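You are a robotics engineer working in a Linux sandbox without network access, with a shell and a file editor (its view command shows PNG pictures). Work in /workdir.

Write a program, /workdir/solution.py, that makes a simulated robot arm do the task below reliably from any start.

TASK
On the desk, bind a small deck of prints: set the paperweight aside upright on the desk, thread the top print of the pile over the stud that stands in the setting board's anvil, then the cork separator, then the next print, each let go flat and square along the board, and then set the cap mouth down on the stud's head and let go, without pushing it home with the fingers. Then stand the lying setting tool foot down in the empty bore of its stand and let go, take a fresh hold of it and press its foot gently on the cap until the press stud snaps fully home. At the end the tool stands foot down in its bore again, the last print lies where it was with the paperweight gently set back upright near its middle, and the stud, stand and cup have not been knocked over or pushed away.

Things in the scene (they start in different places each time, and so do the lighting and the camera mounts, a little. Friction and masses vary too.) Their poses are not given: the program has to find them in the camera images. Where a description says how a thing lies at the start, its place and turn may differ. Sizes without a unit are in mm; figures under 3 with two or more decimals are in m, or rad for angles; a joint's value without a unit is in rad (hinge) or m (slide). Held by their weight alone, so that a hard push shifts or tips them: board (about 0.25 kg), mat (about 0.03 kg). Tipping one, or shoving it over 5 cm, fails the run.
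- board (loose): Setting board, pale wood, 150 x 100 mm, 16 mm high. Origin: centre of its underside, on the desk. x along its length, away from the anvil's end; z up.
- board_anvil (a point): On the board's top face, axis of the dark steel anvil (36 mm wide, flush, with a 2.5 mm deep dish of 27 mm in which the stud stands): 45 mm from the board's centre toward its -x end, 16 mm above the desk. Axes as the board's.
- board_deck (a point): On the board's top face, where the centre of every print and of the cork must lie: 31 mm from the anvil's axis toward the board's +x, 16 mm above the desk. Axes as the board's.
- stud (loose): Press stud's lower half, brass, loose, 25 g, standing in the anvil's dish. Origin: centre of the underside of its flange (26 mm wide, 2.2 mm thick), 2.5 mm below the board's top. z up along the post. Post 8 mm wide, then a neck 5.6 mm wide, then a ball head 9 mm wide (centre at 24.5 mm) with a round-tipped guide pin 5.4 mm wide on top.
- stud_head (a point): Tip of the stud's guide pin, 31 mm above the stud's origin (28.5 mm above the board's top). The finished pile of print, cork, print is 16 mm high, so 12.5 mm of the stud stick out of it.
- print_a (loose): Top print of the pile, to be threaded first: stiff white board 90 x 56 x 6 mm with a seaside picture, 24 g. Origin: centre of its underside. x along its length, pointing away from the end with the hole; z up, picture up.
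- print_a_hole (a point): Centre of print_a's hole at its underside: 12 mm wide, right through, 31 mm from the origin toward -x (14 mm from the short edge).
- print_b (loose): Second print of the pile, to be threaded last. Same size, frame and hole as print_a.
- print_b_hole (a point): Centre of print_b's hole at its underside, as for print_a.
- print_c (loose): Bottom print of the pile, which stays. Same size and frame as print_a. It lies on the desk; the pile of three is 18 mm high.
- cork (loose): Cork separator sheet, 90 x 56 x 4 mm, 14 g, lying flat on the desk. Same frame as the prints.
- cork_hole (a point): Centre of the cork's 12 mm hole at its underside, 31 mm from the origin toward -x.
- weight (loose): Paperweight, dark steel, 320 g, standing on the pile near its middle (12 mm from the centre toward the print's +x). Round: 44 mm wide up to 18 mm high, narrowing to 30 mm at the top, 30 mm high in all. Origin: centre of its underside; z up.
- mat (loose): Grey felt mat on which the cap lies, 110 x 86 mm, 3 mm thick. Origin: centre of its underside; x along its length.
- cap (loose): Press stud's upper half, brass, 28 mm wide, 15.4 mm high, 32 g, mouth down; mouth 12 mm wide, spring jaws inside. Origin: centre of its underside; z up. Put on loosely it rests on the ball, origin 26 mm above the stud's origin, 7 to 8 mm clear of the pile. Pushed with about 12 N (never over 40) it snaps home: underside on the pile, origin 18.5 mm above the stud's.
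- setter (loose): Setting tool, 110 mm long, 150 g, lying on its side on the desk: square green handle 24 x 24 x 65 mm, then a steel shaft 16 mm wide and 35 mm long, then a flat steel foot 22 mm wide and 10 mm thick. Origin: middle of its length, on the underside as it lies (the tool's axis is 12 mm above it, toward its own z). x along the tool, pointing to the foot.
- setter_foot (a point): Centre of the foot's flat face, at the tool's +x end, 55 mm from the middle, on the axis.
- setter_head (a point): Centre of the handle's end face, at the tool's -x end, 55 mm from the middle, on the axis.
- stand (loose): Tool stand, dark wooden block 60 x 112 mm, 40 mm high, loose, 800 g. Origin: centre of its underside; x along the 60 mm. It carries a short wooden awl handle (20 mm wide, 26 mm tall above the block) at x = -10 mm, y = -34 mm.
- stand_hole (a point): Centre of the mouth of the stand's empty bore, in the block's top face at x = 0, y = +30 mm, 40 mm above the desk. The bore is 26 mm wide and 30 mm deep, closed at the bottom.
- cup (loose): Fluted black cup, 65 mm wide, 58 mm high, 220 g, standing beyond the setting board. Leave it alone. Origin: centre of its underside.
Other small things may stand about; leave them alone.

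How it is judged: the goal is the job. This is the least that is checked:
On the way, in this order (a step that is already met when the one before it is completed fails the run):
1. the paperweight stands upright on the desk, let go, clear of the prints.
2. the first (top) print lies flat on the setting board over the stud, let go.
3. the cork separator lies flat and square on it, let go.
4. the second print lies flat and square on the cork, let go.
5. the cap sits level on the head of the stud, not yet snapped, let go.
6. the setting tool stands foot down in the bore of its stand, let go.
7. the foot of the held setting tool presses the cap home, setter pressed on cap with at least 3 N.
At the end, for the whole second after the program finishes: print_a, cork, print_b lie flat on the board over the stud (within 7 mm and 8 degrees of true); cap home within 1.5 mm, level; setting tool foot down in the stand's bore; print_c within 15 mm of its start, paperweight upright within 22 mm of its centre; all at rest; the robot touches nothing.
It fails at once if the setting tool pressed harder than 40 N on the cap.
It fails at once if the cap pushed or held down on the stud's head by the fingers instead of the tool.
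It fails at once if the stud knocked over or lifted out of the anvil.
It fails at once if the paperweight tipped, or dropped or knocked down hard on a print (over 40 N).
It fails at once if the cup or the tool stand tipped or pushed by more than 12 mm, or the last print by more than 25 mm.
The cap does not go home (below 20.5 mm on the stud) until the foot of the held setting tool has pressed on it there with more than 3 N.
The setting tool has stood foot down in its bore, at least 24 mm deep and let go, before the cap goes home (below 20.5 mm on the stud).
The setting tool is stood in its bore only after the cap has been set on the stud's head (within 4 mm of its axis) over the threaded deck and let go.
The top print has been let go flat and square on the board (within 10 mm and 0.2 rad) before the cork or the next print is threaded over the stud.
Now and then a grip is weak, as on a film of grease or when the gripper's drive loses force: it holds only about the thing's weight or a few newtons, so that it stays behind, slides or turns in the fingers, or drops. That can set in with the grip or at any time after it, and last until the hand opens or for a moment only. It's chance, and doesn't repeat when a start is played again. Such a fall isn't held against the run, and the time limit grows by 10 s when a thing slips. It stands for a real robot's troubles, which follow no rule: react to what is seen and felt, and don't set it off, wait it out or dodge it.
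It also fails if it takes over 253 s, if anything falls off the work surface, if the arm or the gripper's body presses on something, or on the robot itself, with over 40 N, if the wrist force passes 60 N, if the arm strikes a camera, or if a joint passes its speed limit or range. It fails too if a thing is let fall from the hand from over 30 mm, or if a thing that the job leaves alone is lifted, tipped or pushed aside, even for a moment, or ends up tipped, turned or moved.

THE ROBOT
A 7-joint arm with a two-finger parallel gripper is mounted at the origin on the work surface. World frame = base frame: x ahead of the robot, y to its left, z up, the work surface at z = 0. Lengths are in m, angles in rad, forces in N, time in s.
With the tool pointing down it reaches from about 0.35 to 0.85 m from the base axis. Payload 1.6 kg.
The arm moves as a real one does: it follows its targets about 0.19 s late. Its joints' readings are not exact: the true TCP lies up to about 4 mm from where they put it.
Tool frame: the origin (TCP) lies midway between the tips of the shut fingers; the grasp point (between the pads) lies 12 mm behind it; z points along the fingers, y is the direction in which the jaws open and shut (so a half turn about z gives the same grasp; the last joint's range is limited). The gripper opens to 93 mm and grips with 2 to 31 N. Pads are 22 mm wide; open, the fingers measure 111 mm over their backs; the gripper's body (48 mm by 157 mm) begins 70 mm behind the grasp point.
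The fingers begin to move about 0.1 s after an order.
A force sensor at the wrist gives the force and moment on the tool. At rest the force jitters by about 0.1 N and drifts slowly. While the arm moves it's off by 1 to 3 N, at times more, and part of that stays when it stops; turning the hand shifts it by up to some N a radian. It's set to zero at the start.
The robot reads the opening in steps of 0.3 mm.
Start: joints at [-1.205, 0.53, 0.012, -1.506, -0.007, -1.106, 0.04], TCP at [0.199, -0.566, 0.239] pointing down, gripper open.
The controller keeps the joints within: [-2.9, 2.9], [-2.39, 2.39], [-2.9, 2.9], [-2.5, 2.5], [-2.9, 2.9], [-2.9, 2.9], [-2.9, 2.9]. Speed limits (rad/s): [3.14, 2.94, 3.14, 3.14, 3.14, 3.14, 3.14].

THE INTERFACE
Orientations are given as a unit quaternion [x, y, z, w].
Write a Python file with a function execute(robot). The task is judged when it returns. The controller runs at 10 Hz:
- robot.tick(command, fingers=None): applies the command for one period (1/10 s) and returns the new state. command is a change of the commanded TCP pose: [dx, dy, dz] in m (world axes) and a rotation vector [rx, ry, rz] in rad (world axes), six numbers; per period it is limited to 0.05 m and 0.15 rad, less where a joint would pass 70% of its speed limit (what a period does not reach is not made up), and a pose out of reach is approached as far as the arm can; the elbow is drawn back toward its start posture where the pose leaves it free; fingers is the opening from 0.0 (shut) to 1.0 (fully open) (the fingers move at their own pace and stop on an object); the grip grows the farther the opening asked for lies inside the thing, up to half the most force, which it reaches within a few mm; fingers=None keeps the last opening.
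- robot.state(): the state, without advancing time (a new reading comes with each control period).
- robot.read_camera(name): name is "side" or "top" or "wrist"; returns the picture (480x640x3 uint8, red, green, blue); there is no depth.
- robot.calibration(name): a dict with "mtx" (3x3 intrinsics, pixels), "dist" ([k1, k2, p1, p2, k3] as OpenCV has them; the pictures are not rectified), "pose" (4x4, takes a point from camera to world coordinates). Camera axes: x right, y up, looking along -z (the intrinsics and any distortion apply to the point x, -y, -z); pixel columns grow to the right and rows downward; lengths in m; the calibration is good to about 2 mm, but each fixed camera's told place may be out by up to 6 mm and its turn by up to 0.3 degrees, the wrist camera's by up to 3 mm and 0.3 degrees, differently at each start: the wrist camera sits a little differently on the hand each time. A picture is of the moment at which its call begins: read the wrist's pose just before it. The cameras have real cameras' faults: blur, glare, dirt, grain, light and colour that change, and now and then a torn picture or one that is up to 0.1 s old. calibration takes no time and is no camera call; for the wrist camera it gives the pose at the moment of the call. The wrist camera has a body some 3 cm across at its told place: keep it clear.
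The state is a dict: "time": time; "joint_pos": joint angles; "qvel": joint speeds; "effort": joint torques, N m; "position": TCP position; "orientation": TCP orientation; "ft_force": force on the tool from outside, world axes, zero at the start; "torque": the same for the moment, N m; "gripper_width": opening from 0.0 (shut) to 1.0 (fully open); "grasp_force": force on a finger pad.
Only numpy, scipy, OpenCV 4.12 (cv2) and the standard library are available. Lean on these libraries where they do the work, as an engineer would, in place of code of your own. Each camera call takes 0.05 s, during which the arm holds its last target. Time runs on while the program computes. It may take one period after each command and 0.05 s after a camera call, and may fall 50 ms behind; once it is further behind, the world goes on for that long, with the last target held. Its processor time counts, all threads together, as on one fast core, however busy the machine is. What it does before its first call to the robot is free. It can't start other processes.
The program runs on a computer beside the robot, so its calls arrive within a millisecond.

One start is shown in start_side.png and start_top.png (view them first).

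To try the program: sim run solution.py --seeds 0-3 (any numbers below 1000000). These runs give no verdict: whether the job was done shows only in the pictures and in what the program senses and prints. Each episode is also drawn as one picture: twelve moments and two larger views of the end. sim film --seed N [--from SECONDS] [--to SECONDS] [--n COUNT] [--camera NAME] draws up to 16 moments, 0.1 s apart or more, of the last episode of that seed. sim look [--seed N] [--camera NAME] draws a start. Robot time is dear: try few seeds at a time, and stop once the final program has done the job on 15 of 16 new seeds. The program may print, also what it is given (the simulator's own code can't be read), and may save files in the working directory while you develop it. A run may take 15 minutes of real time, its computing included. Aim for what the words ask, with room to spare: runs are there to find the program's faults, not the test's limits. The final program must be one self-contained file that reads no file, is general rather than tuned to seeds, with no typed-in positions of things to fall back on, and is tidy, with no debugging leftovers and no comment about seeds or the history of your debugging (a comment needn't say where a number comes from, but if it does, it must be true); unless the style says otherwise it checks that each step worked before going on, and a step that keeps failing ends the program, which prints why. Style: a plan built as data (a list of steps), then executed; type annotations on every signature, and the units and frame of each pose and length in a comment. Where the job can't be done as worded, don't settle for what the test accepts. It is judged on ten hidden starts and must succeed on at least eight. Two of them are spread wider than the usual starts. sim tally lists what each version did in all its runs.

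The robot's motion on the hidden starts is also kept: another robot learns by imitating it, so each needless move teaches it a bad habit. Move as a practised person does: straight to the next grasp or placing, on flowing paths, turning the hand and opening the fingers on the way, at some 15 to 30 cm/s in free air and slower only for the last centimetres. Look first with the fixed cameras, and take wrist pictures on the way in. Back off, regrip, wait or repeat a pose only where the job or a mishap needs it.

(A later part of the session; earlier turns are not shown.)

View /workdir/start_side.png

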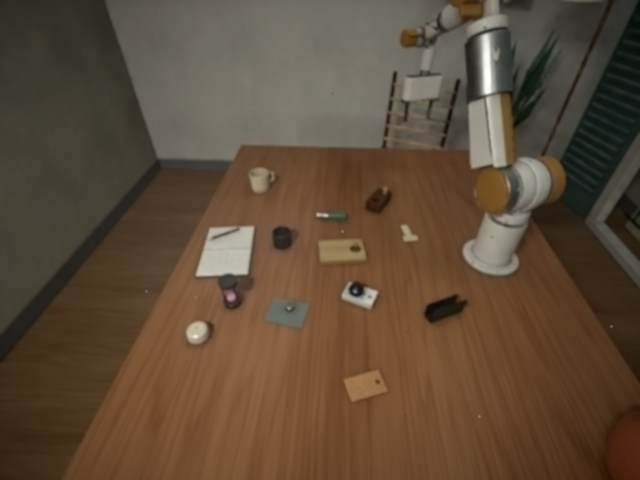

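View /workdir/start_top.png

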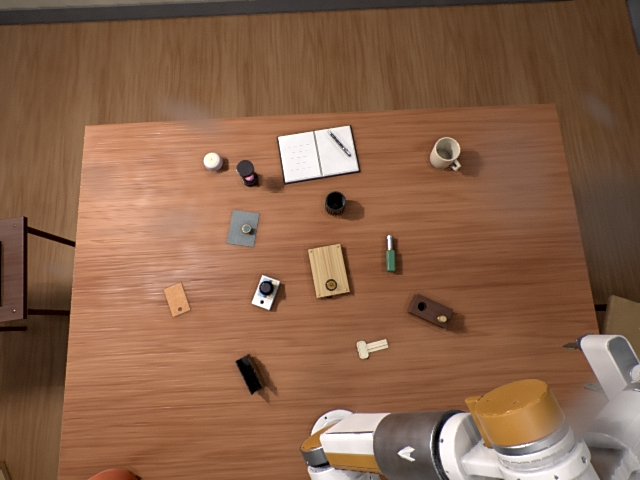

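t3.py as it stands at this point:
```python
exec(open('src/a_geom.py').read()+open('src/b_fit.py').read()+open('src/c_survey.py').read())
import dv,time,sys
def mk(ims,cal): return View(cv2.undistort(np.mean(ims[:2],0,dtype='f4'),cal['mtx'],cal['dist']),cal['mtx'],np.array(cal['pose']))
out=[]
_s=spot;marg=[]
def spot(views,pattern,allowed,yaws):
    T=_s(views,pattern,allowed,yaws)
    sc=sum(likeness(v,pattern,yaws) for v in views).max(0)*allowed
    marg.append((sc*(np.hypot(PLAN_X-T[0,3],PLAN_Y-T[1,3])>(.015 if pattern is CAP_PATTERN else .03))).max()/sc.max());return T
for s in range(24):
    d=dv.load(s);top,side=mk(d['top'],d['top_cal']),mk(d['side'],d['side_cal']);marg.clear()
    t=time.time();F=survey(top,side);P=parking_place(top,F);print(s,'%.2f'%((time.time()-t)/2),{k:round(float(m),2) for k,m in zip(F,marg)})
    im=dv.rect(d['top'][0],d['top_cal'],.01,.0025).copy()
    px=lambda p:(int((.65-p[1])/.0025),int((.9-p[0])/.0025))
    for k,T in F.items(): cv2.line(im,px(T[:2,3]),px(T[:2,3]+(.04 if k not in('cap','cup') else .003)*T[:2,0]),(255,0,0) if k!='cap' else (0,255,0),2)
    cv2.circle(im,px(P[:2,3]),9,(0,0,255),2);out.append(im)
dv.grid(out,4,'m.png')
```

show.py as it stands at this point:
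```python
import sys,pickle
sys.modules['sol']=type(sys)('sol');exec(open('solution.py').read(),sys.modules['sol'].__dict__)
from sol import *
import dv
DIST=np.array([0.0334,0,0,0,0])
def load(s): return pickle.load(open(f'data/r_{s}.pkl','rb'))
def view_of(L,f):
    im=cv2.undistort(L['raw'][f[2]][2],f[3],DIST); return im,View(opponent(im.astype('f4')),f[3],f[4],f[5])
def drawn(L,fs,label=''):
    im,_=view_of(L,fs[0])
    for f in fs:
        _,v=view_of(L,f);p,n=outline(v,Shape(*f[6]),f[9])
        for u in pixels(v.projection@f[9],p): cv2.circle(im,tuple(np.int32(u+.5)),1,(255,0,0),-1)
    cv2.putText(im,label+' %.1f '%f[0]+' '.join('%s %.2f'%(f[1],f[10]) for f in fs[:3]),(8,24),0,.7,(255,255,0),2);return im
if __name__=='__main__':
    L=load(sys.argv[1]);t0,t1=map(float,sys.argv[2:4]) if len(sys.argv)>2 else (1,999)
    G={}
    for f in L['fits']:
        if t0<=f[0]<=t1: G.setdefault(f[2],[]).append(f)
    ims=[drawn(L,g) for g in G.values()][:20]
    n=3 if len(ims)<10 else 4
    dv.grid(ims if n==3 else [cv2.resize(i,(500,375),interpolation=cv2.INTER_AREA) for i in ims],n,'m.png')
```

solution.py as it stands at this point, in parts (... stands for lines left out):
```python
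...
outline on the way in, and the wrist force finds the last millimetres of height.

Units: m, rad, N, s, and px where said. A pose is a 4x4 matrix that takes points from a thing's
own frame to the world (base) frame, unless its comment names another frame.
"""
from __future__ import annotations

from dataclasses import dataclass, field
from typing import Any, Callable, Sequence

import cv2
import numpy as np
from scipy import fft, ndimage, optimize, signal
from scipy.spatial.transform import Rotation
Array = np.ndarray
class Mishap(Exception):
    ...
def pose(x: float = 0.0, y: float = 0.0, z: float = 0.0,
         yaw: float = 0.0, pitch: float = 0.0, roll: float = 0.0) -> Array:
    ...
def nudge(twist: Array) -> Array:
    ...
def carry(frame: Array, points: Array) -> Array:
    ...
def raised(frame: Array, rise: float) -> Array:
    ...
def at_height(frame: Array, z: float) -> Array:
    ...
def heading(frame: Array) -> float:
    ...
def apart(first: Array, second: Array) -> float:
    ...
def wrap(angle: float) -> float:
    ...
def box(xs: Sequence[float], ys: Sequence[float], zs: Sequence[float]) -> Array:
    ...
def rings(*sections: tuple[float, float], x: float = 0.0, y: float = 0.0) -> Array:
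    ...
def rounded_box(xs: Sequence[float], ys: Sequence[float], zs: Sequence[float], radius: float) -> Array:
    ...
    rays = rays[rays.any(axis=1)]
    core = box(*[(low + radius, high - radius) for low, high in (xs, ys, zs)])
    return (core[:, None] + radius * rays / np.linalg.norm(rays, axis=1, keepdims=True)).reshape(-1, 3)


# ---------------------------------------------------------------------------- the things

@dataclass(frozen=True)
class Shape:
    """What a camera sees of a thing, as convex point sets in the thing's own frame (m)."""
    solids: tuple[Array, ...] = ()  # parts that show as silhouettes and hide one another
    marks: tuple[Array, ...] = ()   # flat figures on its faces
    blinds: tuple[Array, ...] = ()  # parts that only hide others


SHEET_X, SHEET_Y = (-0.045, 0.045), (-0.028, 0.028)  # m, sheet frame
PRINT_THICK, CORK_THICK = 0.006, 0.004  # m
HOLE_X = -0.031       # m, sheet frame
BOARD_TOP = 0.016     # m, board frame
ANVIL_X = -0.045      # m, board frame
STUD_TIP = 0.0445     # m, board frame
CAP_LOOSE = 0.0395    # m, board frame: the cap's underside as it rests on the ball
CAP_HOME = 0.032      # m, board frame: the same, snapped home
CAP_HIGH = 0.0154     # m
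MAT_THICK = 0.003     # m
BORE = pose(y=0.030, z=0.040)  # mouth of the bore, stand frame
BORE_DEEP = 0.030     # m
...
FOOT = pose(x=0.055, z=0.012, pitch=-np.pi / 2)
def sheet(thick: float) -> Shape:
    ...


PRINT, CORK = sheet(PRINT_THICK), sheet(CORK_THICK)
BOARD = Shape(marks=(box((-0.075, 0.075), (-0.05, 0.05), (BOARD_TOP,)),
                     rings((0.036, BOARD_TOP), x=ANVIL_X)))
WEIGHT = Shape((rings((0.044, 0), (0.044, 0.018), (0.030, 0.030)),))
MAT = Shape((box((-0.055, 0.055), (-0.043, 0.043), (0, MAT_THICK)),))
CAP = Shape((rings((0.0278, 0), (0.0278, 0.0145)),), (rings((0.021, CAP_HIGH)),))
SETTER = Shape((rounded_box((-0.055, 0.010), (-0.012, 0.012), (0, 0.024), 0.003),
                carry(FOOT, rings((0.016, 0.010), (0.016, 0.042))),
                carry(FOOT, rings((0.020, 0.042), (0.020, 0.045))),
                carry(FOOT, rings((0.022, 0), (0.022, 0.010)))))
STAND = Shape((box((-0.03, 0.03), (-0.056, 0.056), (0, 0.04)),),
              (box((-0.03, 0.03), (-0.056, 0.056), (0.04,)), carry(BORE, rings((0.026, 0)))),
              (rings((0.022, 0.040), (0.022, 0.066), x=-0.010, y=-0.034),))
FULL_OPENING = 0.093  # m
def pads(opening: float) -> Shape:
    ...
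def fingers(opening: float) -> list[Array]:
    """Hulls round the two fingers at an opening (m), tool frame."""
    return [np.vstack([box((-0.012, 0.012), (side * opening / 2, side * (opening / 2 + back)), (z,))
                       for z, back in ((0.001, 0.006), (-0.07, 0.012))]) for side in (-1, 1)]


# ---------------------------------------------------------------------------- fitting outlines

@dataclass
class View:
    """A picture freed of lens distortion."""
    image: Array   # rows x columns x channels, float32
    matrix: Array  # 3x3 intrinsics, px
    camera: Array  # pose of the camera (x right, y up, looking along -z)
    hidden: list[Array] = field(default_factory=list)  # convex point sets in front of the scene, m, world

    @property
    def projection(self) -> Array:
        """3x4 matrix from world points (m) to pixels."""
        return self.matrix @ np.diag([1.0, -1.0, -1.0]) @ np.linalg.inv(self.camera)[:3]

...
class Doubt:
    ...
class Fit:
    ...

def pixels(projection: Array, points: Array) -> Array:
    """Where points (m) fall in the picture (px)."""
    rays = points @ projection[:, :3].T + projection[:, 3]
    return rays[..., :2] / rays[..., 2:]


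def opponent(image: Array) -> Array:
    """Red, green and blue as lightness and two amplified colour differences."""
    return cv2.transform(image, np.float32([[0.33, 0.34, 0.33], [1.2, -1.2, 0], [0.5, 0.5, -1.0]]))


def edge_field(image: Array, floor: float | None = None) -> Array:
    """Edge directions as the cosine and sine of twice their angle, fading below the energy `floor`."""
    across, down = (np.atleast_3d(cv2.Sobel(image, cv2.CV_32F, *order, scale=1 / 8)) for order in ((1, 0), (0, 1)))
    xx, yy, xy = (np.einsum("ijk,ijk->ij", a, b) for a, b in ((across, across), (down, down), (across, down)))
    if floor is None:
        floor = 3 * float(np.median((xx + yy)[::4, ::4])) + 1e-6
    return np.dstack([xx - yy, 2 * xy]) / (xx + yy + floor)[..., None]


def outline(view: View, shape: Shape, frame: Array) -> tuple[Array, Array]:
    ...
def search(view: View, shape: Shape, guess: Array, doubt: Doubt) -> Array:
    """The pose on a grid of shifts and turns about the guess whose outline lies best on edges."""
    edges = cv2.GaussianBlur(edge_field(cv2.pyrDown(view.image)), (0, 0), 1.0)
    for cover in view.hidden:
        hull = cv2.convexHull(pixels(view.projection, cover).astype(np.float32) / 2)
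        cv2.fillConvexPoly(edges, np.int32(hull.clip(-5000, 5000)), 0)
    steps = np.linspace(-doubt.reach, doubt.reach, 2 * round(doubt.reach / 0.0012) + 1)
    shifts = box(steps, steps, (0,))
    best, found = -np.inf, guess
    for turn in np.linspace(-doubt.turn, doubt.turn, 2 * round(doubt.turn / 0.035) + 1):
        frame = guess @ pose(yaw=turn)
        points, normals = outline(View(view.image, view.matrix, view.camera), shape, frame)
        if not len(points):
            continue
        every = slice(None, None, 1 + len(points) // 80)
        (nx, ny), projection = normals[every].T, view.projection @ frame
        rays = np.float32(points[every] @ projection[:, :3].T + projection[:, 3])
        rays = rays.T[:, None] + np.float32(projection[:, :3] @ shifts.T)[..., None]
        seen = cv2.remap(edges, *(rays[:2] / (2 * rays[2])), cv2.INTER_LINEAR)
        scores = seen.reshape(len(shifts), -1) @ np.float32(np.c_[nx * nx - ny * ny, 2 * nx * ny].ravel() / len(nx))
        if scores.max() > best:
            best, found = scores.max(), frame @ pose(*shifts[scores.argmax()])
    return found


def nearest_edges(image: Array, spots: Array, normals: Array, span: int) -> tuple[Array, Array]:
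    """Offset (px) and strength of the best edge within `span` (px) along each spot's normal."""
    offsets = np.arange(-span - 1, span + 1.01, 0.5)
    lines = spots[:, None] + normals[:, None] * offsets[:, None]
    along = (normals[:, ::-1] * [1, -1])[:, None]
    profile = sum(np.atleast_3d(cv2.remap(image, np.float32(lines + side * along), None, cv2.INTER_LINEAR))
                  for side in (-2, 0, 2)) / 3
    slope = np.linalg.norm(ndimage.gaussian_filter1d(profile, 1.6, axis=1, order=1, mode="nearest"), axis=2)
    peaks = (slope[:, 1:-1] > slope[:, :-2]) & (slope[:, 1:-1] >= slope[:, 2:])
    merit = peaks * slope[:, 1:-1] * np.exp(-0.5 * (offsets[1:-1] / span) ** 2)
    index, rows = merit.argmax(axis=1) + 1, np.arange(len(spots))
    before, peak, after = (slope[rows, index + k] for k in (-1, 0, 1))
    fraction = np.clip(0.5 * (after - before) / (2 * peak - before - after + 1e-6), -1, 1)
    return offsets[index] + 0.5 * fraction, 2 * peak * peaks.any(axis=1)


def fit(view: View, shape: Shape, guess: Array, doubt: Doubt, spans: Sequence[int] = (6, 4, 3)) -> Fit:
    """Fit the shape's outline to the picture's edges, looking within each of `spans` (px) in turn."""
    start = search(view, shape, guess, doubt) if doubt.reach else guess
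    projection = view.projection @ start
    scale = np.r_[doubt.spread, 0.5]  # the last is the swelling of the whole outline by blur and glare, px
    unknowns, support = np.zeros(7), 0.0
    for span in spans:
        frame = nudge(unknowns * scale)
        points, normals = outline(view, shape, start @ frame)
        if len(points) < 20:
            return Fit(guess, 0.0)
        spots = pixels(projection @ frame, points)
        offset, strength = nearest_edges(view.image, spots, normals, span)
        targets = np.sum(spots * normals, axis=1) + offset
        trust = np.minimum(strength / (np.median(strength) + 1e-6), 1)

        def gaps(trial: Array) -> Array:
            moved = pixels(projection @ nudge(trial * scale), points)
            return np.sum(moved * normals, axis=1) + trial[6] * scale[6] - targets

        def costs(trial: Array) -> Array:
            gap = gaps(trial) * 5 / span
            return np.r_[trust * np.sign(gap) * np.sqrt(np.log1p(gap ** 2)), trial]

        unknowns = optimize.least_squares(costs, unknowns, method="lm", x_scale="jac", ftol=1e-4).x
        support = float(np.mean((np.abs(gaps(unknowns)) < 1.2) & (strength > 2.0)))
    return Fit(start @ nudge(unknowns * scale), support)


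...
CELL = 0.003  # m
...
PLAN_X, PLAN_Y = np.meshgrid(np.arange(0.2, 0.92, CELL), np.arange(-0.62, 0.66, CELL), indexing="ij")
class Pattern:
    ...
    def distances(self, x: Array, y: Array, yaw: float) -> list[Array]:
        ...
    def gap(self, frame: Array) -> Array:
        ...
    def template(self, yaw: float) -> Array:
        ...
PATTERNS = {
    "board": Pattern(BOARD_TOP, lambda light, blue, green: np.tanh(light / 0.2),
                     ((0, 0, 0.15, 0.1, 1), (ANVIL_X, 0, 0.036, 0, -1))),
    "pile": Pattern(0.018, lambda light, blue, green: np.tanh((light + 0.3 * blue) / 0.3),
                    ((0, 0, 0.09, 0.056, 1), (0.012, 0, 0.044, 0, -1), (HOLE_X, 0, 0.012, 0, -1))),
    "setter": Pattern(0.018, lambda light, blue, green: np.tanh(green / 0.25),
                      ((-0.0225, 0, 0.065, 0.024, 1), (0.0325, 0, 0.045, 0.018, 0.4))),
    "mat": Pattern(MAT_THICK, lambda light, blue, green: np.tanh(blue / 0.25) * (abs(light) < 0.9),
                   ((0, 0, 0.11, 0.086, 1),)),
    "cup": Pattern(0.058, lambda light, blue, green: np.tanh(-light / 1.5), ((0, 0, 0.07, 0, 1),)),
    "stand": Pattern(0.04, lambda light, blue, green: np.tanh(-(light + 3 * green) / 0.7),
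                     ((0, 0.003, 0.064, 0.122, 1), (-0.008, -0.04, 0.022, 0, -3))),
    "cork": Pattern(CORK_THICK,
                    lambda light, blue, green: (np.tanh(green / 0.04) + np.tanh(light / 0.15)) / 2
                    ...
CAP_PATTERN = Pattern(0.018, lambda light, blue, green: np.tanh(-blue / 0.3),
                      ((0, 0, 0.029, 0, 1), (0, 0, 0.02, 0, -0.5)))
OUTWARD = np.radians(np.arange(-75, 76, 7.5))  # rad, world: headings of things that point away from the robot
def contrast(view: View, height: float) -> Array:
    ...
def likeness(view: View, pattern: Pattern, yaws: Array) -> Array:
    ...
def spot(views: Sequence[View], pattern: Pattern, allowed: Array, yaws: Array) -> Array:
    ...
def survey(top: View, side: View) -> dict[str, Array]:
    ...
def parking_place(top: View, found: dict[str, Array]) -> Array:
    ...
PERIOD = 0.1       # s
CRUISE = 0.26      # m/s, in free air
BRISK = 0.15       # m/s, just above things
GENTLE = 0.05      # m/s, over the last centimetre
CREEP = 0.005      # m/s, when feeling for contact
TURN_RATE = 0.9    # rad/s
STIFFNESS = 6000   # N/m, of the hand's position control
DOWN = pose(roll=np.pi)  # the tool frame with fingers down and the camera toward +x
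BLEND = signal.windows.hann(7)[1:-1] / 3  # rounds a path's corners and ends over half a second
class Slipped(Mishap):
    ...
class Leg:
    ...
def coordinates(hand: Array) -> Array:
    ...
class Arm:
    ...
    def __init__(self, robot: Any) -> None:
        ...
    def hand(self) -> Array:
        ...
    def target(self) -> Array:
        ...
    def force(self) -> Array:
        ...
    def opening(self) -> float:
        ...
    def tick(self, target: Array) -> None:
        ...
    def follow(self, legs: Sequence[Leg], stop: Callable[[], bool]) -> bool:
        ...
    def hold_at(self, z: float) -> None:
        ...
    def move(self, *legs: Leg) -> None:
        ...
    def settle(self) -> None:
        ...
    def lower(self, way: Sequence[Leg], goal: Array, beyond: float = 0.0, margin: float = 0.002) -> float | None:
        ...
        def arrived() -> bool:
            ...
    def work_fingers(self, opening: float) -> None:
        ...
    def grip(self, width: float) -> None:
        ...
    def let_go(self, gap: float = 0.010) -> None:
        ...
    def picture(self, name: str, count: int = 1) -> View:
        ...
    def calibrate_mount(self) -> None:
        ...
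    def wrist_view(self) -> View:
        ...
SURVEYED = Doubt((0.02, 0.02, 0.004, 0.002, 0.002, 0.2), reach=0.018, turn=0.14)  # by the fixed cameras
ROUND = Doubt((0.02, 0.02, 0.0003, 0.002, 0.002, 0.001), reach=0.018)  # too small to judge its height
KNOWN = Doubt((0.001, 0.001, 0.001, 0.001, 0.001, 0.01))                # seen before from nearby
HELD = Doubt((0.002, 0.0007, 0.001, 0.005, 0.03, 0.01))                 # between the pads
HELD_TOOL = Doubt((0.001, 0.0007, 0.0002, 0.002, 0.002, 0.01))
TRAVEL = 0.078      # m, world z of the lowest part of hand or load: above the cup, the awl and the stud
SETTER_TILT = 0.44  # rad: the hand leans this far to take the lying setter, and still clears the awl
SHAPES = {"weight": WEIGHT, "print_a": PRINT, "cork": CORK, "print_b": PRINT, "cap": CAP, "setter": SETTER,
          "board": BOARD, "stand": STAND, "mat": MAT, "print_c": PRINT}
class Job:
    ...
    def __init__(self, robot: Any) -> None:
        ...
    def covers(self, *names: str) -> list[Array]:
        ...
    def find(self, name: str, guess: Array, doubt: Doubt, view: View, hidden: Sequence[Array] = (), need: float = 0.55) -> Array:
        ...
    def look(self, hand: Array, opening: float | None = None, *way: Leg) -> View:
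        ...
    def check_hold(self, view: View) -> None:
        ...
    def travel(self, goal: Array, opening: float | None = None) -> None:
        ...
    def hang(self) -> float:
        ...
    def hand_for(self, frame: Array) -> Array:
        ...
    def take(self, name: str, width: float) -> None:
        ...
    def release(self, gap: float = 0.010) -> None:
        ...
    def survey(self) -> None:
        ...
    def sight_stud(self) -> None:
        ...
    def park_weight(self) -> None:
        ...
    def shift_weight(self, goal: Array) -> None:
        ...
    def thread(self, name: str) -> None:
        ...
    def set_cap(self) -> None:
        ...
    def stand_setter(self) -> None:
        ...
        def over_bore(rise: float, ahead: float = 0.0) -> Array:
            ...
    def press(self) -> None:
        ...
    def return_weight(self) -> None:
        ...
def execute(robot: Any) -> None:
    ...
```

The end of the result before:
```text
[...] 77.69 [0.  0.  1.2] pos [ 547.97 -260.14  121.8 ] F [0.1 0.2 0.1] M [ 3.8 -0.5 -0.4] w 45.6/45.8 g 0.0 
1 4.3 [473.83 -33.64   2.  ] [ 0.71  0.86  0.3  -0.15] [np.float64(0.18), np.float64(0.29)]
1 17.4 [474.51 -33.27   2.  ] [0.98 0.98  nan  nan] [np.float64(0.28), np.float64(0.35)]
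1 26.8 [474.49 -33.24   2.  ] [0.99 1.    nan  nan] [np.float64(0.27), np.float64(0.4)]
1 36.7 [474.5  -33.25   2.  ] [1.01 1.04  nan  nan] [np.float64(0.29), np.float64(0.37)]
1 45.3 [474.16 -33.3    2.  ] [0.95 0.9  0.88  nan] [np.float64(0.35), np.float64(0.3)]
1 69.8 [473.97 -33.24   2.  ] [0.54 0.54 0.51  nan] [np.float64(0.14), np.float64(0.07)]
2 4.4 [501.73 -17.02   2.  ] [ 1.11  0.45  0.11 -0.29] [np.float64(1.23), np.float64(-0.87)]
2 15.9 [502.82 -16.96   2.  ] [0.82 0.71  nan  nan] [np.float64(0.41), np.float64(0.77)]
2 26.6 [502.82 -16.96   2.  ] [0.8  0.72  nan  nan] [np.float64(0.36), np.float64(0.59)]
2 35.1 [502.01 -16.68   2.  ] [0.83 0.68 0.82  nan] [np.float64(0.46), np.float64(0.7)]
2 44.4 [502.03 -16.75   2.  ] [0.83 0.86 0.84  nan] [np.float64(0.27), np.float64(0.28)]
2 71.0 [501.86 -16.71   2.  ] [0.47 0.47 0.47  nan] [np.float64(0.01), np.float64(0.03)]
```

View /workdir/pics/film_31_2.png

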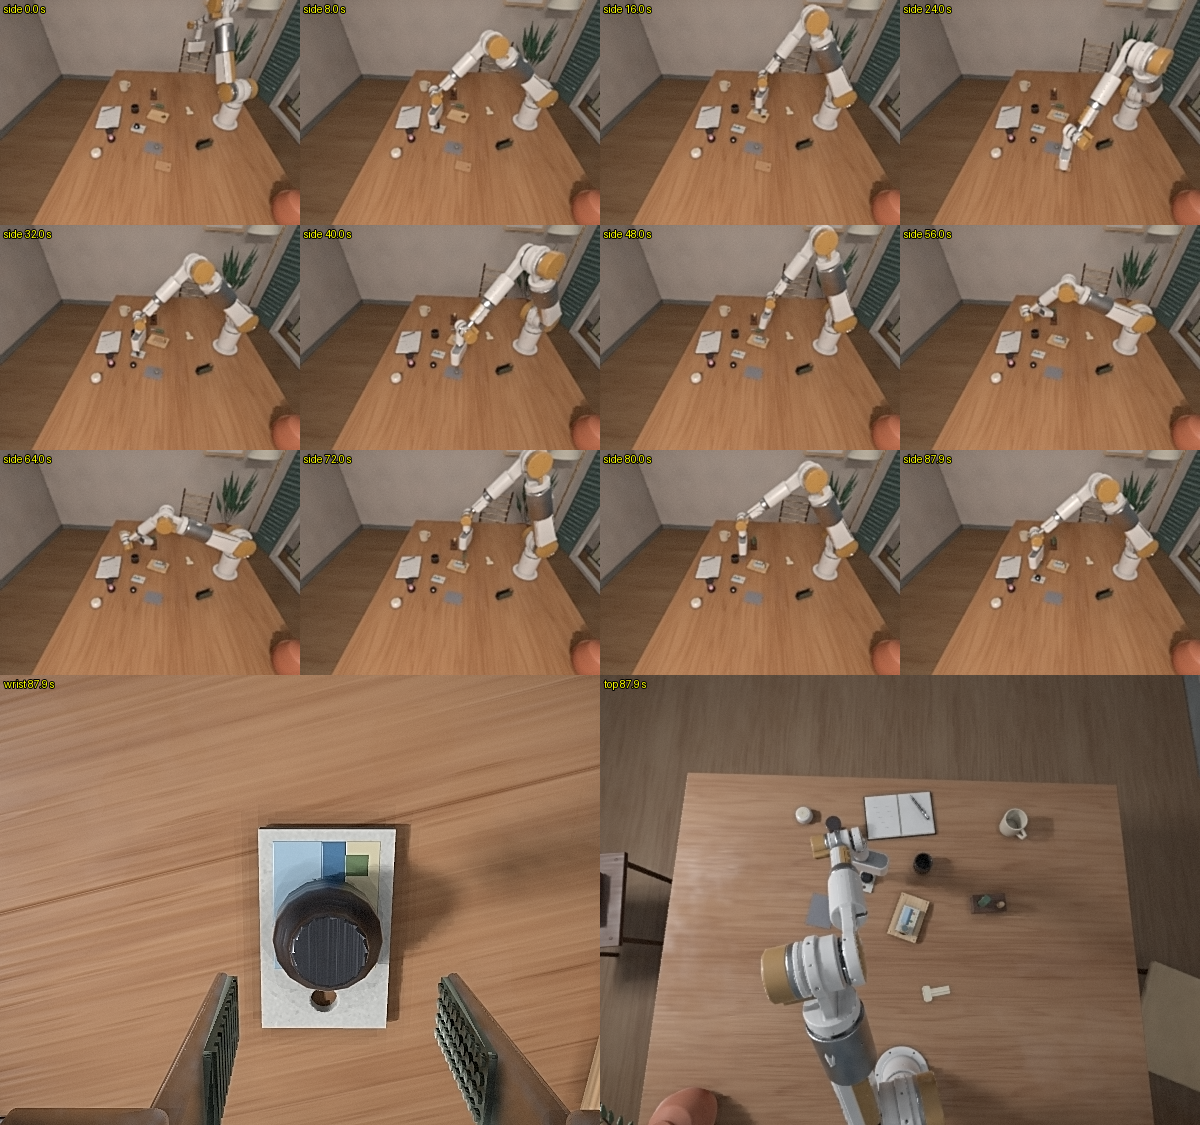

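```bash
cd /workdir; cat > t7.py <<'E'
from show import *
np.set_printoptions(precision=1,suppress=True,linewidth=200)
for s in map(int,sys.argv[1:]):
  L=load(s)
  for f in L['fits'][1:]:
    im,v=view_of(L,f);o=[]
    for g in (1,1.6,2.2,2.8):
        v.image=opponent((im.astype('f4')/160)**g*160)
        r=fit(v,Shape(*f[6]),f[9],Doubt((.004,.004,.004,.001,.001,.02)))
        o.append(r.pose[:3,3]*1e3-f[9][:3,3]*1e3*[1,1,0])
    print(s,'%5.1f %-7s'%(f[0],f[1]),*['%5.1f %5.1f %6.1f |'%tuple(a) for a in o],'guess z %.1f'%(f[7][2,3]*1e3))
E
python3 t7.py 1 2
```

```text
1   4.3 BOARD     0.0   0.0    4.2 |  -0.2  -0.2    3.1 |  -0.5  -0.4    2.1 |  -0.8  -0.6    1.2 | guess z 0.0
1   6.8 PRINT     0.0   0.0   16.3 |  -0.1  -0.0   15.7 |  -0.2  -0.0   15.2 |  -0.2  -0.1   14.8 | guess z 12.0
1   6.8 WEIGHT   -0.9  -0.4   17.4 |  -0.7  -0.3   18.4 |  -0.6  -0.2   19.5 |  -0.5  -0.1   20.3 | guess z 22.3
1  12.9 PRINT    -0.0   0.0   16.4 |  -0.1   0.0   15.6 |  -0.2   0.0   14.9 |  -0.3   0.0   14.3 | guess z 16.3
1  17.4 PRINT     0.0   0.0   60.4 |  -0.1  -0.1   59.9 |  -0.2  -0.1   59.5 |  -0.4  -0.2   59.2 | guess z 60.9
1  17.4 BOARD     0.0  -0.0    3.4 |   0.0  -0.0    3.0 |   0.0  -0.0    2.8 |   0.0  -0.0    2.6 | guess z 4.2
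1  22.4 CORK      0.0   0.0    3.6 |  -0.1  -0.0    3.0 |  -0.1  -0.0    2.5 |  -0.2  -0.1    2.0 | guess z 0.0
1  26.8 CORK      0.0   0.0   61.4 |   0.0  -0.0   61.3 |  -0.0  -0.0   61.2 |  -0.1  -0.1   61.1 | guess z 60.9
1  26.8 BOARD     0.0  -0.0    3.4 |   0.0  -0.0    3.0 |   0.0  -0.0    2.8 |   0.0  -0.0    2.6 | guess z 4.2
1  32.1 PRINT    -0.0   0.0   10.3 |  -0.1   0.0    9.5 |  -0.2   0.0    8.8 |  -0.3   0.0    8.2 | guess z 10.3
1  36.7 PRINT     0.0   0.0   60.9 |  -0.1  -0.1   60.4 |  -0.3  -0.2   60.0 |  -0.4  -0.2   59.7 | guess z 60.9
1  36.7 BOARD     0.0  -0.0    3.4 |   0.0  -0.0    3.1 |   0.0  -0.0    2.8 |   0.0  -0.0    2.6 | guess z 4.2
1  41.0 MAT       0.0   0.0    2.4 |  -0.1  -0.0    2.0 |  -0.1  -0.1    1.8 |  -0.1  -0.1    1.6 | guess z 0.0
1  41.0 CAP      -0.7  -0.5    2.2 |  -1.4  -1.1   -0.9 |  -1.7  -1.4   -2.7 |  -1.7  -1.4   -3.0 | guess z 5.3
1  45.3 CAP      -0.6  -0.3   59.9 |  -0.4  -0.2   60.3 |  -0.1  -0.1   60.8 |  -0.0  -0.0   61.1 | guess z 62.1
1  45.3 BOARD    -0.1  -0.0    3.4 |   0.0  -0.0    3.0 |   0.1  -0.0    2.8 |   0.2   0.0    2.6 | guess z 4.2
1  48.4 CAP      -2.2  -1.1   36.8 |  -1.9  -0.9   37.6 |  -1.5  -0.7   38.7 |  -1.2  -0.6   39.3 | guess z 42.9
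1  50.0 SETTER    0.0  -0.0   -0.2 |   0.2  -0.0   -0.8 |   0.3  -0.0   -1.2 |   0.4  -0.1   -1.6 | guess z 0.0
1  54.9 SETTER    4.6   2.8  112.2 |   4.8   2.9  112.2 |   4.9   3.0  112.2 |   4.8   2.9  112.1 | guess z 109.8
1  54.9 STAND    -0.2  -0.1    2.1 |   0.6   0.2    2.4 |   0.9   0.3    2.5 |   1.2   0.4    2.6 | guess z 0.0
1  66.7 SETTER   -0.2  -0.1   67.1 |  -0.0   0.0   67.5 |  -0.1   0.0   67.6 |  -0.1   0.0   67.5 | guess z 68.0
1  66.7 STAND     0.0   0.0    2.7 |   0.0   0.1    2.9 |   0.1   0.1    3.0 |   0.1   0.1    3.1 | guess z 2.2
1  69.8 SETTER    0.6   0.3  126.1 |   0.5   0.2  126.1 |   0.3   0.2  125.8 |  -0.0   0.0  125.3 | guess z 125.1
1  69.8 BOARD    -0.1  -0.0    3.6 |   0.0  -0.0    3.1 |   0.1  -0.0    2.8 |   0.1   0.0    2.5 | guess z 4.2
1  80.0 WEIGHT   -1.4   0.1   -1.5 |  -1.2   0.1   -0.7 |  -1.0   0.0    0.2 |  -0.8   0.0    1.0 | guess z 3.6
2   4.4 BOARD     0.0  -0.0    4.5 |  -0.4   0.0    3.4 |  -0.8   0.1    2.2 |  -1.1   0.2    1.3 | guess z 0.0
2   6.1 PRINT     0.0  -0.0   14.1 |  -0.2   0.0   13.5 |  -0.4   0.0   12.9 |  -0.5   0.1   12.4 | guess z 12.0
2   6.1 WEIGHT   -0.7  -0.0   17.1 |  -0.6  -0.0   17.6 |  -0.5  -0.0   18.2 |  -0.4  -0.0   18.7 | guess z 20.1
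2  12.1 PRINT     0.0   0.0   15.5 |  -0.2   0.0   14.9 |  -0.3   0.1   14.2 |  -0.5   0.1   13.7 | guess z 14.0
2  15.9 PRINT    -0.0  -0.0   60.5 |  -0.1   0.1   60.2 |  -0.3   0.1   60.0 |  -0.4   0.1   59.7 | guess z 61.2
2  15.9 BOARD    -0.0  -0.0    3.3 |  -0.0  -0.0    3.0 |  -0.0  -0.0    2.8 |  -0.0  -0.1    2.5 | guess z 4.5
2  21.8 CORK      0.0   0.0    1.5 |  -0.1   0.0    1.1 |  -0.2   0.1    0.7 |  -0.2   0.1    0.4 | guess z 0.0
2  26.6 CORK      0.1   0.0   63.0 |   0.2   0.1   63.3 |   0.3   0.1   63.6 |   0.4   0.2   63.8 | guess z 61.4
2  26.6 BOARD    -0.0  -0.0    3.3 |  -0.0  -0.0    3.0 |  -0.0  -0.0    2.8 |  -0.0  -0.1    2.6 | guess z 4.5
2  31.2 PRINT    -0.0  -0.0    9.4 |  -0.2   0.0    8.7 |  -0.3   0.1    8.1 |  -0.5   0.1    7.6 | guess z 8.0
2  35.1 PRINT     0.0  -0.0   61.0 |  -0.4   0.1   60.3 |  -0.6   0.2   60.0 |  -0.7   0.2   59.7 | guess z 61.2
2  35.1 BOARD    -0.2   0.0    3.3 |  -0.3   0.0    3.0 |  -0.3   0.1    2.8 |  -0.4   0.1    2.5 | guess z 4.5
2  39.9 MAT       0.0  -0.0    2.8 |   0.2  -0.0    3.5 |   0.3  -0.0    4.0 |   0.5  -0.1    4.5 | guess z 0.0
2  39.9 CAP      -0.7   0.1    3.7 |  -1.1   0.2    2.3 |  -1.5   0.2    1.0 |  -1.7   0.2    0.3 | guess z 5.8
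2  44.4 CAP      -0.5   0.1   61.0 |  -0.7   0.1   60.7 |  -0.9   0.1   60.3 |  -1.2   0.2   59.8 | guess z 62.3
2  44.4 BOARD    -0.1   0.0    3.2 |  -0.1   0.0    3.0 |  -0.2   0.0    2.7 |  -0.2   0.0    2.5 | guess z 4.5
2  47.4 CAP      -2.3   0.4   36.9 |  -2.3   0.4   37.0 |  -2.3   0.3   37.1 |  -2.1   0.3   37.4 | guess z 42.5
2  48.8 SETTER    0.0   0.0    2.9 |  -0.0   0.0    3.0 |  -0.1   0.0    3.1 |  -0.1   0.0    3.1 | guess z 0.0
2  54.3 SETTER    4.7   5.1  110.7 |   4.5   4.8  110.7 |   4.3   4.6  110.7 |   4.2   4.5  110.7 | guess z 109.5
2  54.3 STAND    -0.4  -0.5    1.7 |  -0.2  -0.3    1.8 |  -0.0  -0.1    1.9 |   0.2   0.1    2.0 | guess z 0.0
2  67.6 SETTER   -0.7  -0.7   65.8 |  -0.2  -0.4   66.7 |  -0.1  -0.4   66.8 |   0.1  -0.5   67.0 | guess z 68.3
2  67.6 STAND     0.0   0.1    3.7 |  -0.1  -0.1    3.4 |  -0.1  -0.2    3.2 |  -0.2  -0.2    3.0 | guess z 2.0
2  71.0 SETTER    4.9  -0.5  131.4 |   4.8  -0.4  131.2 |   4.7  -0.4  130.8 |   1.5  -0.5  126.6 | guess z 124.1
2  71.0 BOARD    -0.1   0.0    3.3 |  -0.2   0.0    2.9 |  -0.3   0.0    2.5 |  -0.3   0.1    2.2 | guess z 4.5
2  81.3 WEIGHT   -1.0   0.1   -1.6 |  -0.7   0.0   -0.4 |  -0.4  -0.1    0.6 |  -0.3  -0.1    1.2 | guess z 2.1
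```

```bash
cd /workdir; python3 - <<'E'
s=open('src/b_fit.py').read()
s=s.replace('''@dataclass
class View:
    """A picture freed of lens distortion."""
    image: Array   # rows x columns x channels, float32
    matrix: Array  # 3x3 intrinsics, px
    camera: Array  # pose of the camera (x right, y up, looking along -z)
    hidden: list[Array] = field(default_factory=list)  # convex point sets in front of the scene, m, world
''','''GAMMA = 2.2
# Mixes of red, green and blue in which edges are sought.
ALL_COLOURS = ((0.33, 0.34, 0.33), (1.2, -1.2, 0.0), (0.5, 0.5, -1.0))
GREEN_ONLY = ((-4.0, 4.0, 0.0),)


@dataclass(frozen=True)
class View:
    """A picture freed of lens distortion."""
    image: Array   # red, green and blue in 0..255, float32
    matrix: Array  # 3x3 intrinsics, px
    camera: Array  # pose of the camera (x right, y up, looking along -z)
    hidden: tuple[Array, ...] = ()  # convex point sets that hide what is sought, m, world
    mix: tuple[tuple[float, float, float], ...] = ALL_COLOURS

    def hiding(self, covers: Sequence[Array]) -> View:
        """The view with more convex point sets (m, world) masked."""
        return replace(self, hidden=(*self.hidden, *covers))
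''')
a=s.index('def opponent');b=s.index('def edge_field');s=s[:a]+s[b:]
s=s.replace("edge_field(cv2.pyrDown(view.image))","edge_field(cv2.transform(cv2.pyrDown(view.image), np.array(view.mix)))")
s=s.replace("outline(View(view.image, view.matrix, view.camera), shape, frame)","outline(replace(view, hidden=()), shape, frame)")
s=s.replace("def nearest_edges(image: Array,","def nearest_edges(view: View,").replace("nearest_edges(view.image,","nearest_edges(view,")
s=s.replace('''    profile = sum(np.atleast_3d(cv2.remap(image, np.float32(lines + side * along), None, cv2.INTER_LINEAR))
                  for side in (-2, 0, 2)) / 3
''','''    colours = sum(cv2.remap(view.image, np.float32(lines + side * along), None, cv2.INTER_LINEAR)
                  for side in (-2, 0, 2)) / 3
    # Blur mixes light, not pixel values: only without the gamma does an edge lie at the steepest slope.
    level = colours.mean(axis=(1, 2), keepdims=True) + 1
    profile = (level / GAMMA * (colours / level) ** GAMMA) @ np.array(view.mix).T
''')
s=s.replace("scale = np.r_[doubt.spread, 0.5]","scale = np.r_[doubt.spread, 0.3]")
s=s.replace("    steps = np.linspace(-doubt.reach, doubt.reach, 2 * round(doubt.reach / 0.0012) + 1)","    steps = np.linspace(-doubt.reach, doubt.reach, 2 * min(round(doubt.reach / 0.0012), 45) + 1)")
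open('src/b_fit.py','w').write(s)
s=open('src/a_geom.py').read()
s=s.replace("dataclass, field","dataclass, replace")
s=s.replace("CAP = Shape((rings((0.0278, 0), (0.0278, 0.0145)),), (rings((0.021, CAP_HIGH)),))","CAP = Shape(marks=(rings((0.0275, 0.015)), rings((0.021, CAP_HIGH))))")
open('src/a_geom.py','w').write(s)
s=open('show.py').read()
s=s.replace("View(opponent(im.astype('f4')),f[3],f[4],f[5])","View(im.astype('f4'),f[3],f[4],tuple(f[5]))")
open('show.py','w').write(s)
E
cat src/*.py > solution.py
cat > t8.py <<'E'
from show import *
np.set_printoptions(precision=2,suppress=True,linewidth=220)
def hand(s): return nudge(np.r_[s['position'],Rotation.from_quat(s['orientation']).as_rotvec()])
for mix in (GREEN_ONLY,ALL_COLOURS,((-4,4,0),(.2,.2,.2))):
  R=[]
  for s in range(24):
    d=dv.load(s);c=d['wrist_cal'];H=hand(d['s']);r=[]
    for ims in (d['wrist'][:2],d['wrist'][2:]):
        v=View(cv2.undistort(np.mean(ims,0,dtype='f4'),c['mtx'],c['dist']),c['mtx'],np.linalg.inv(H)@c['pose'],(),mix)
        f=fit(v,pads(.093),np.eye(4),Doubt((.003,.003,.003,.001,.001,.003),.005));r.append(np.r_[f.pose[:3,3]*1e3,f.support])
    R.append(r)
  R=np.array(R);print(R[:,0].mean(0),R[:,0].std(0),(R[:,0]-R[:,1]).std(0));print(R[:,0].T);print(np.linalg.norm(R[:,0,:3]-R[:,0,:3].mean(0),axis=1))
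for s in (1,2):
  L=load(s)
  for f in [f for f in L['fits'] if f[1]=='STAND']:
    im,v=view_of(L,f);o=[]
    for r in (1e-5,.0015,.003):
      for top in (0,1):
        S=Shape((rounded_box((-.03,.03),(-.056,.056),(0,.04),r),),STAND.marks[1-top:],STAND.blinds)
        q=fit(v,S,f[9],Doubt((.01,.01,.004,.002,.002,.05)));o.append('%s %.2f'%((q.pose-f[9])[:3,3]*1e3,q.support))
    print(s,round(f[0]),*o)
E
python3 t8.py
```

```text
[-0.39  0.52  0.45  0.72] [1.19 1.08 1.17 0.05] [0.09 0.01 0.14 0.03]
[[-1.47 -1.25 -2.39  0.17  0.84  2.12 -0.16 -0.15 -0.51 -0.01 -1.51 -2.34  0.9  -0.09 -1.33  0.28 -1.81  1.62 -1.83 -0.66  0.31  1.21 -0.88 -0.44]
 [ 1.31 -1.44  1.14  0.67  0.67  1.42  1.52 -0.15 -0.38  1.85 -1.3   1.63  0.36  2.21  1.32 -2.12  0.16  0.18  1.07 -0.93  0.67  0.75  0.96  0.9 ]
 [ 0.22  0.67  1.88 -0.2   3.    2.28 -0.93  0.69  0.08  0.29  2.1   2.1  -0.68 -0.17  0.85 -0.49 -0.16 -0.57 -0.75  0.9  -0.33 -0.14  1.78 -1.63]
 [ 0.85  0.72  0.72  0.74  0.73  0.68  0.73  0.69  0.71  0.72  0.72  0.68  0.63  0.69  0.85  0.66  0.72  0.66  0.72  0.73  0.76  0.71  0.75  0.73]]
[1.36 2.15 2.54 0.87 2.83 3.23 1.72 0.75 0.98 1.39 2.7  2.79 1.72 1.82 1.29 2.88 1.59 2.28 1.95 1.54 1.06 1.73 1.48 2.12]
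[-0.42  0.49  0.48  0.76] [1.18 1.08 1.21 0.06] [0.03 0.01 0.05 0.02]
[[-1.49 -1.31 -2.16  0.25  0.66  2.14 -0.37  0.   -0.89 -0.11 -1.82 -2.39  0.93 -0.14 -1.33  0.38 -1.59  1.62 -1.81 -0.76  0.28  1.11 -0.88 -0.46]
 [ 1.35 -1.44  1.07  0.63  0.62  1.4   1.53 -0.21 -0.39  1.82 -1.37  1.6   0.32  2.17  1.26 -2.17  0.12  0.18  1.04 -0.97  0.68  0.73  0.97  0.9 ]
 [ 0.26  0.73  1.29 -0.29  3.39  2.28 -0.66  0.31  0.7   0.45  2.77  2.08 -0.69 -0.08  0.84 -0.46 -0.55 -0.56 -0.81  1.06 -0.34  0.06  1.38 -1.59]
 [ 0.88  0.69  0.72  0.84  0.8   0.7   0.74  0.76  0.7   0.8   0.77  0.85  0.68  0.75  0.88  0.67  0.75  0.69  0.81  0.66  0.79  0.77  0.71  0.73]]
[1.39 2.14 2.   1.04 3.1  3.26 1.54 0.84 1.02 1.36 3.27 2.76 1.8  1.79 1.24 2.93 1.6  2.32 1.97 1.61 1.09 1.6  1.11 2.11]
[-0.38  0.52  0.42  0.72] [1.19 1.08 1.18 0.05] [0.09 0.01 0.16 0.03]
[[-1.47 -1.24 -2.39  0.28  0.82  2.09 -0.16 -0.12 -0.52 -0.02 -1.52 -2.32  0.92 -0.07 -1.32  0.29 -1.8   1.63 -1.83 -0.66  0.31  1.21 -0.88 -0.44]
 [ 1.31 -1.44  1.14  0.67  0.66  1.42  1.52 -0.15 -0.37  1.85 -1.31  1.63  0.36  2.21  1.31 -2.12  0.16  0.19  1.07 -0.93  0.67  0.75  0.96  0.91]
 [ 0.22  0.66  1.86 -0.45  3.01  2.32 -0.94  0.61  0.04  0.31  2.12  2.05 -0.71 -0.21  0.83 -0.51 -0.19 -0.58 -0.75  0.91 -0.36 -0.16  1.76 -1.64]
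 [ 0.85  0.73  0.7   0.73  0.73  0.69  0.73  0.69  0.7   0.72  0.73  0.69  0.62  0.68  0.83  0.66  0.7   0.66  0.72  0.73  0.76  0.71  0.76  0.73]]
[1.36 2.15 2.54 1.11 2.86 3.24 1.7  0.74 0.98 1.38 2.74 2.76 1.74 1.83 1.29 2.88 1.59 2.28 1.94 1.56 1.05 1.72 1.49 2.1 ]
1 55 [2.03 1.07 0.95] 0.78 [1.22 0.51 0.53] 0.82 [4.17 2.66 2.37] 0.73 [3.23 2.13 1.66] 0.65 [6.62 4.44 3.92] 0.69 [5.58 3.86 2.81] 0.63
1 67 [0.03 0.09 0.35] 0.95 [-0.03  0.05  0.26] 0.98 [0.3  0.41 1.96] 0.94 [0.41 0.43 1.88] 0.93 [0.61 0.73 3.77] 0.94 [0.44 0.43 1.1 ] 0.84
2 54 [-0.06 -0.1  -0.04] 0.93 [-0.05 -0.11 -0.03] 0.73 [1.1  1.26 1.04] 0.95 [1.44 1.63 0.94] 0.58 [2.84 3.12 2.4 ] 0.81 [3.1  3.57 1.92] 0.55
2 68 [-0.07 -0.07 -0.2 ] 0.98 [-0.1  -0.12 -0.29] 0.98 [0.14 0.25 1.55] 0.98 [0.22 0.26 1.1 ] 0.90 [0.52 0.78 4.09] 0.86 [0.48 0.5  1.65] 0.80
```

```bash
cd /workdir; cat > t9.py <<'E'
from show import *
out=[]
for s in (1,2):
  L=load(s);f=[f for f in L['fits'] if f[1]=='STAND'][0]
  im,v=view_of(L,f);q=fit(v,STAND,f[9],Doubt((.01,.01,.004,.002,.002,.05)));k=4.5
  z=cv2.resize(im[:200,220:],None,fx=k,fy=k,interpolation=cv2.INTER_CUBIC);z=cv2.convertScaleAbs(z,alpha=1.5)
  p,n=outline(v,STAND,q.pose)
  for u in pixels(v.projection@q.pose,p): cv2.circle(z,tuple(np.int32((u+.5-[220,0])*k)),2,(255,0,0),-1)
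  out.append(z)
dv.grid(out,1,'m.png')
E
python3 t9.py
```

View /workdir/m.png

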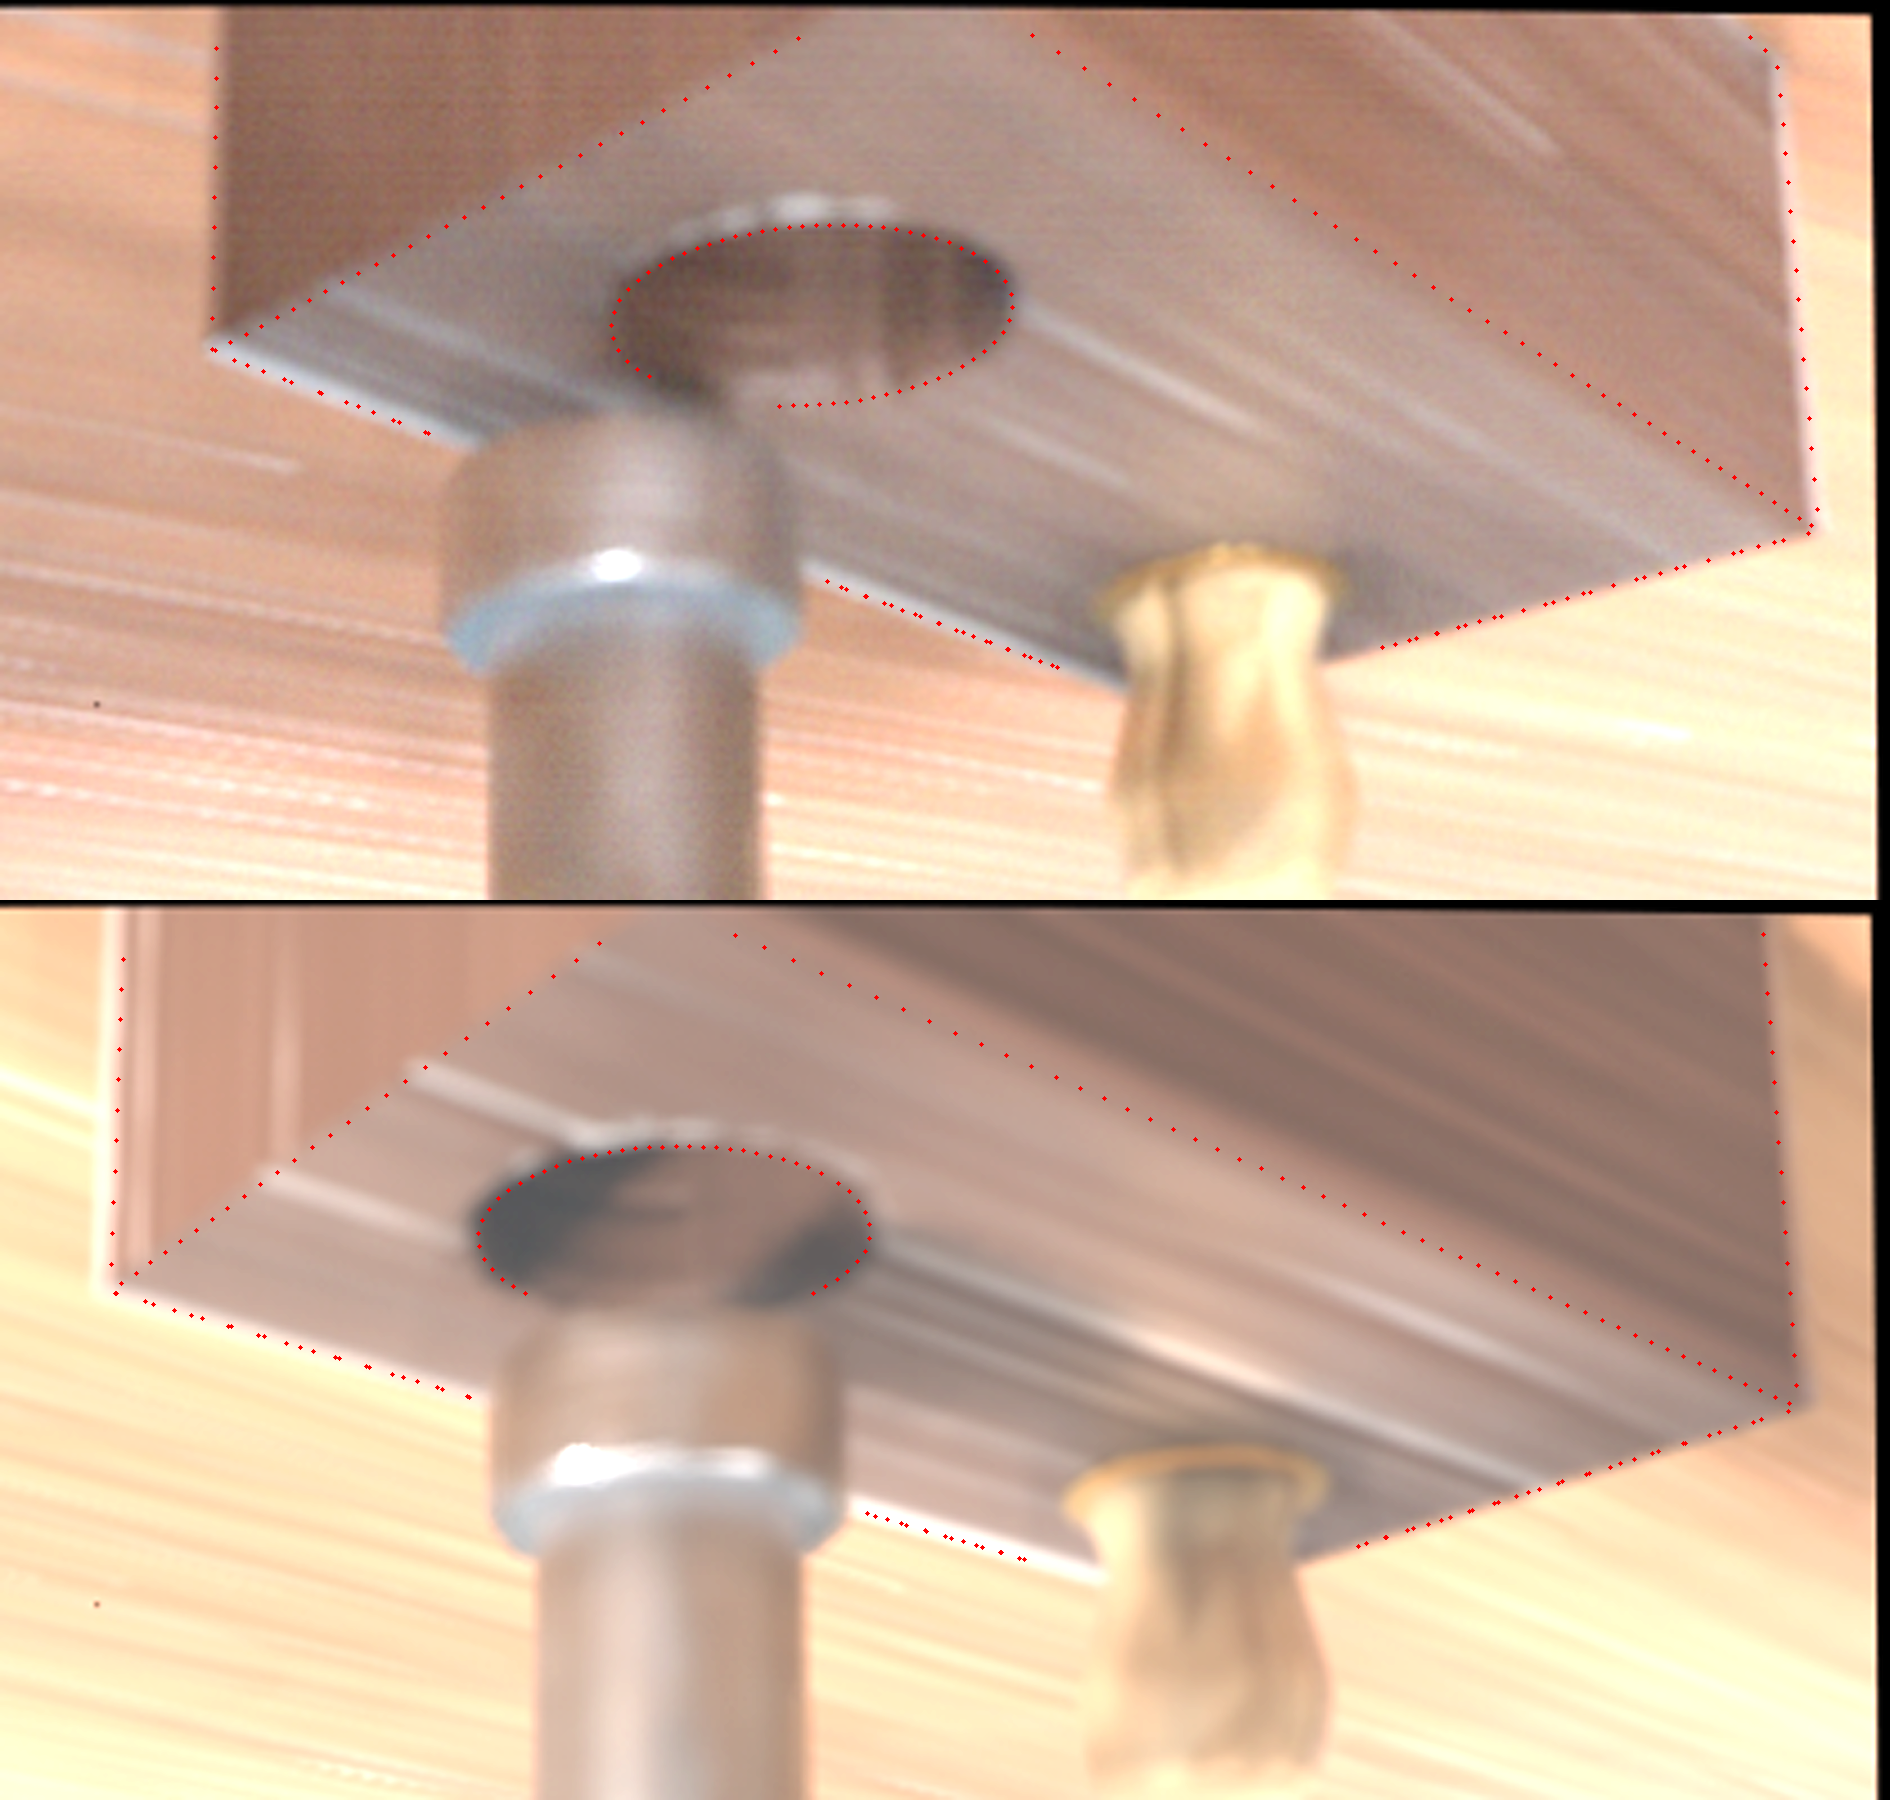

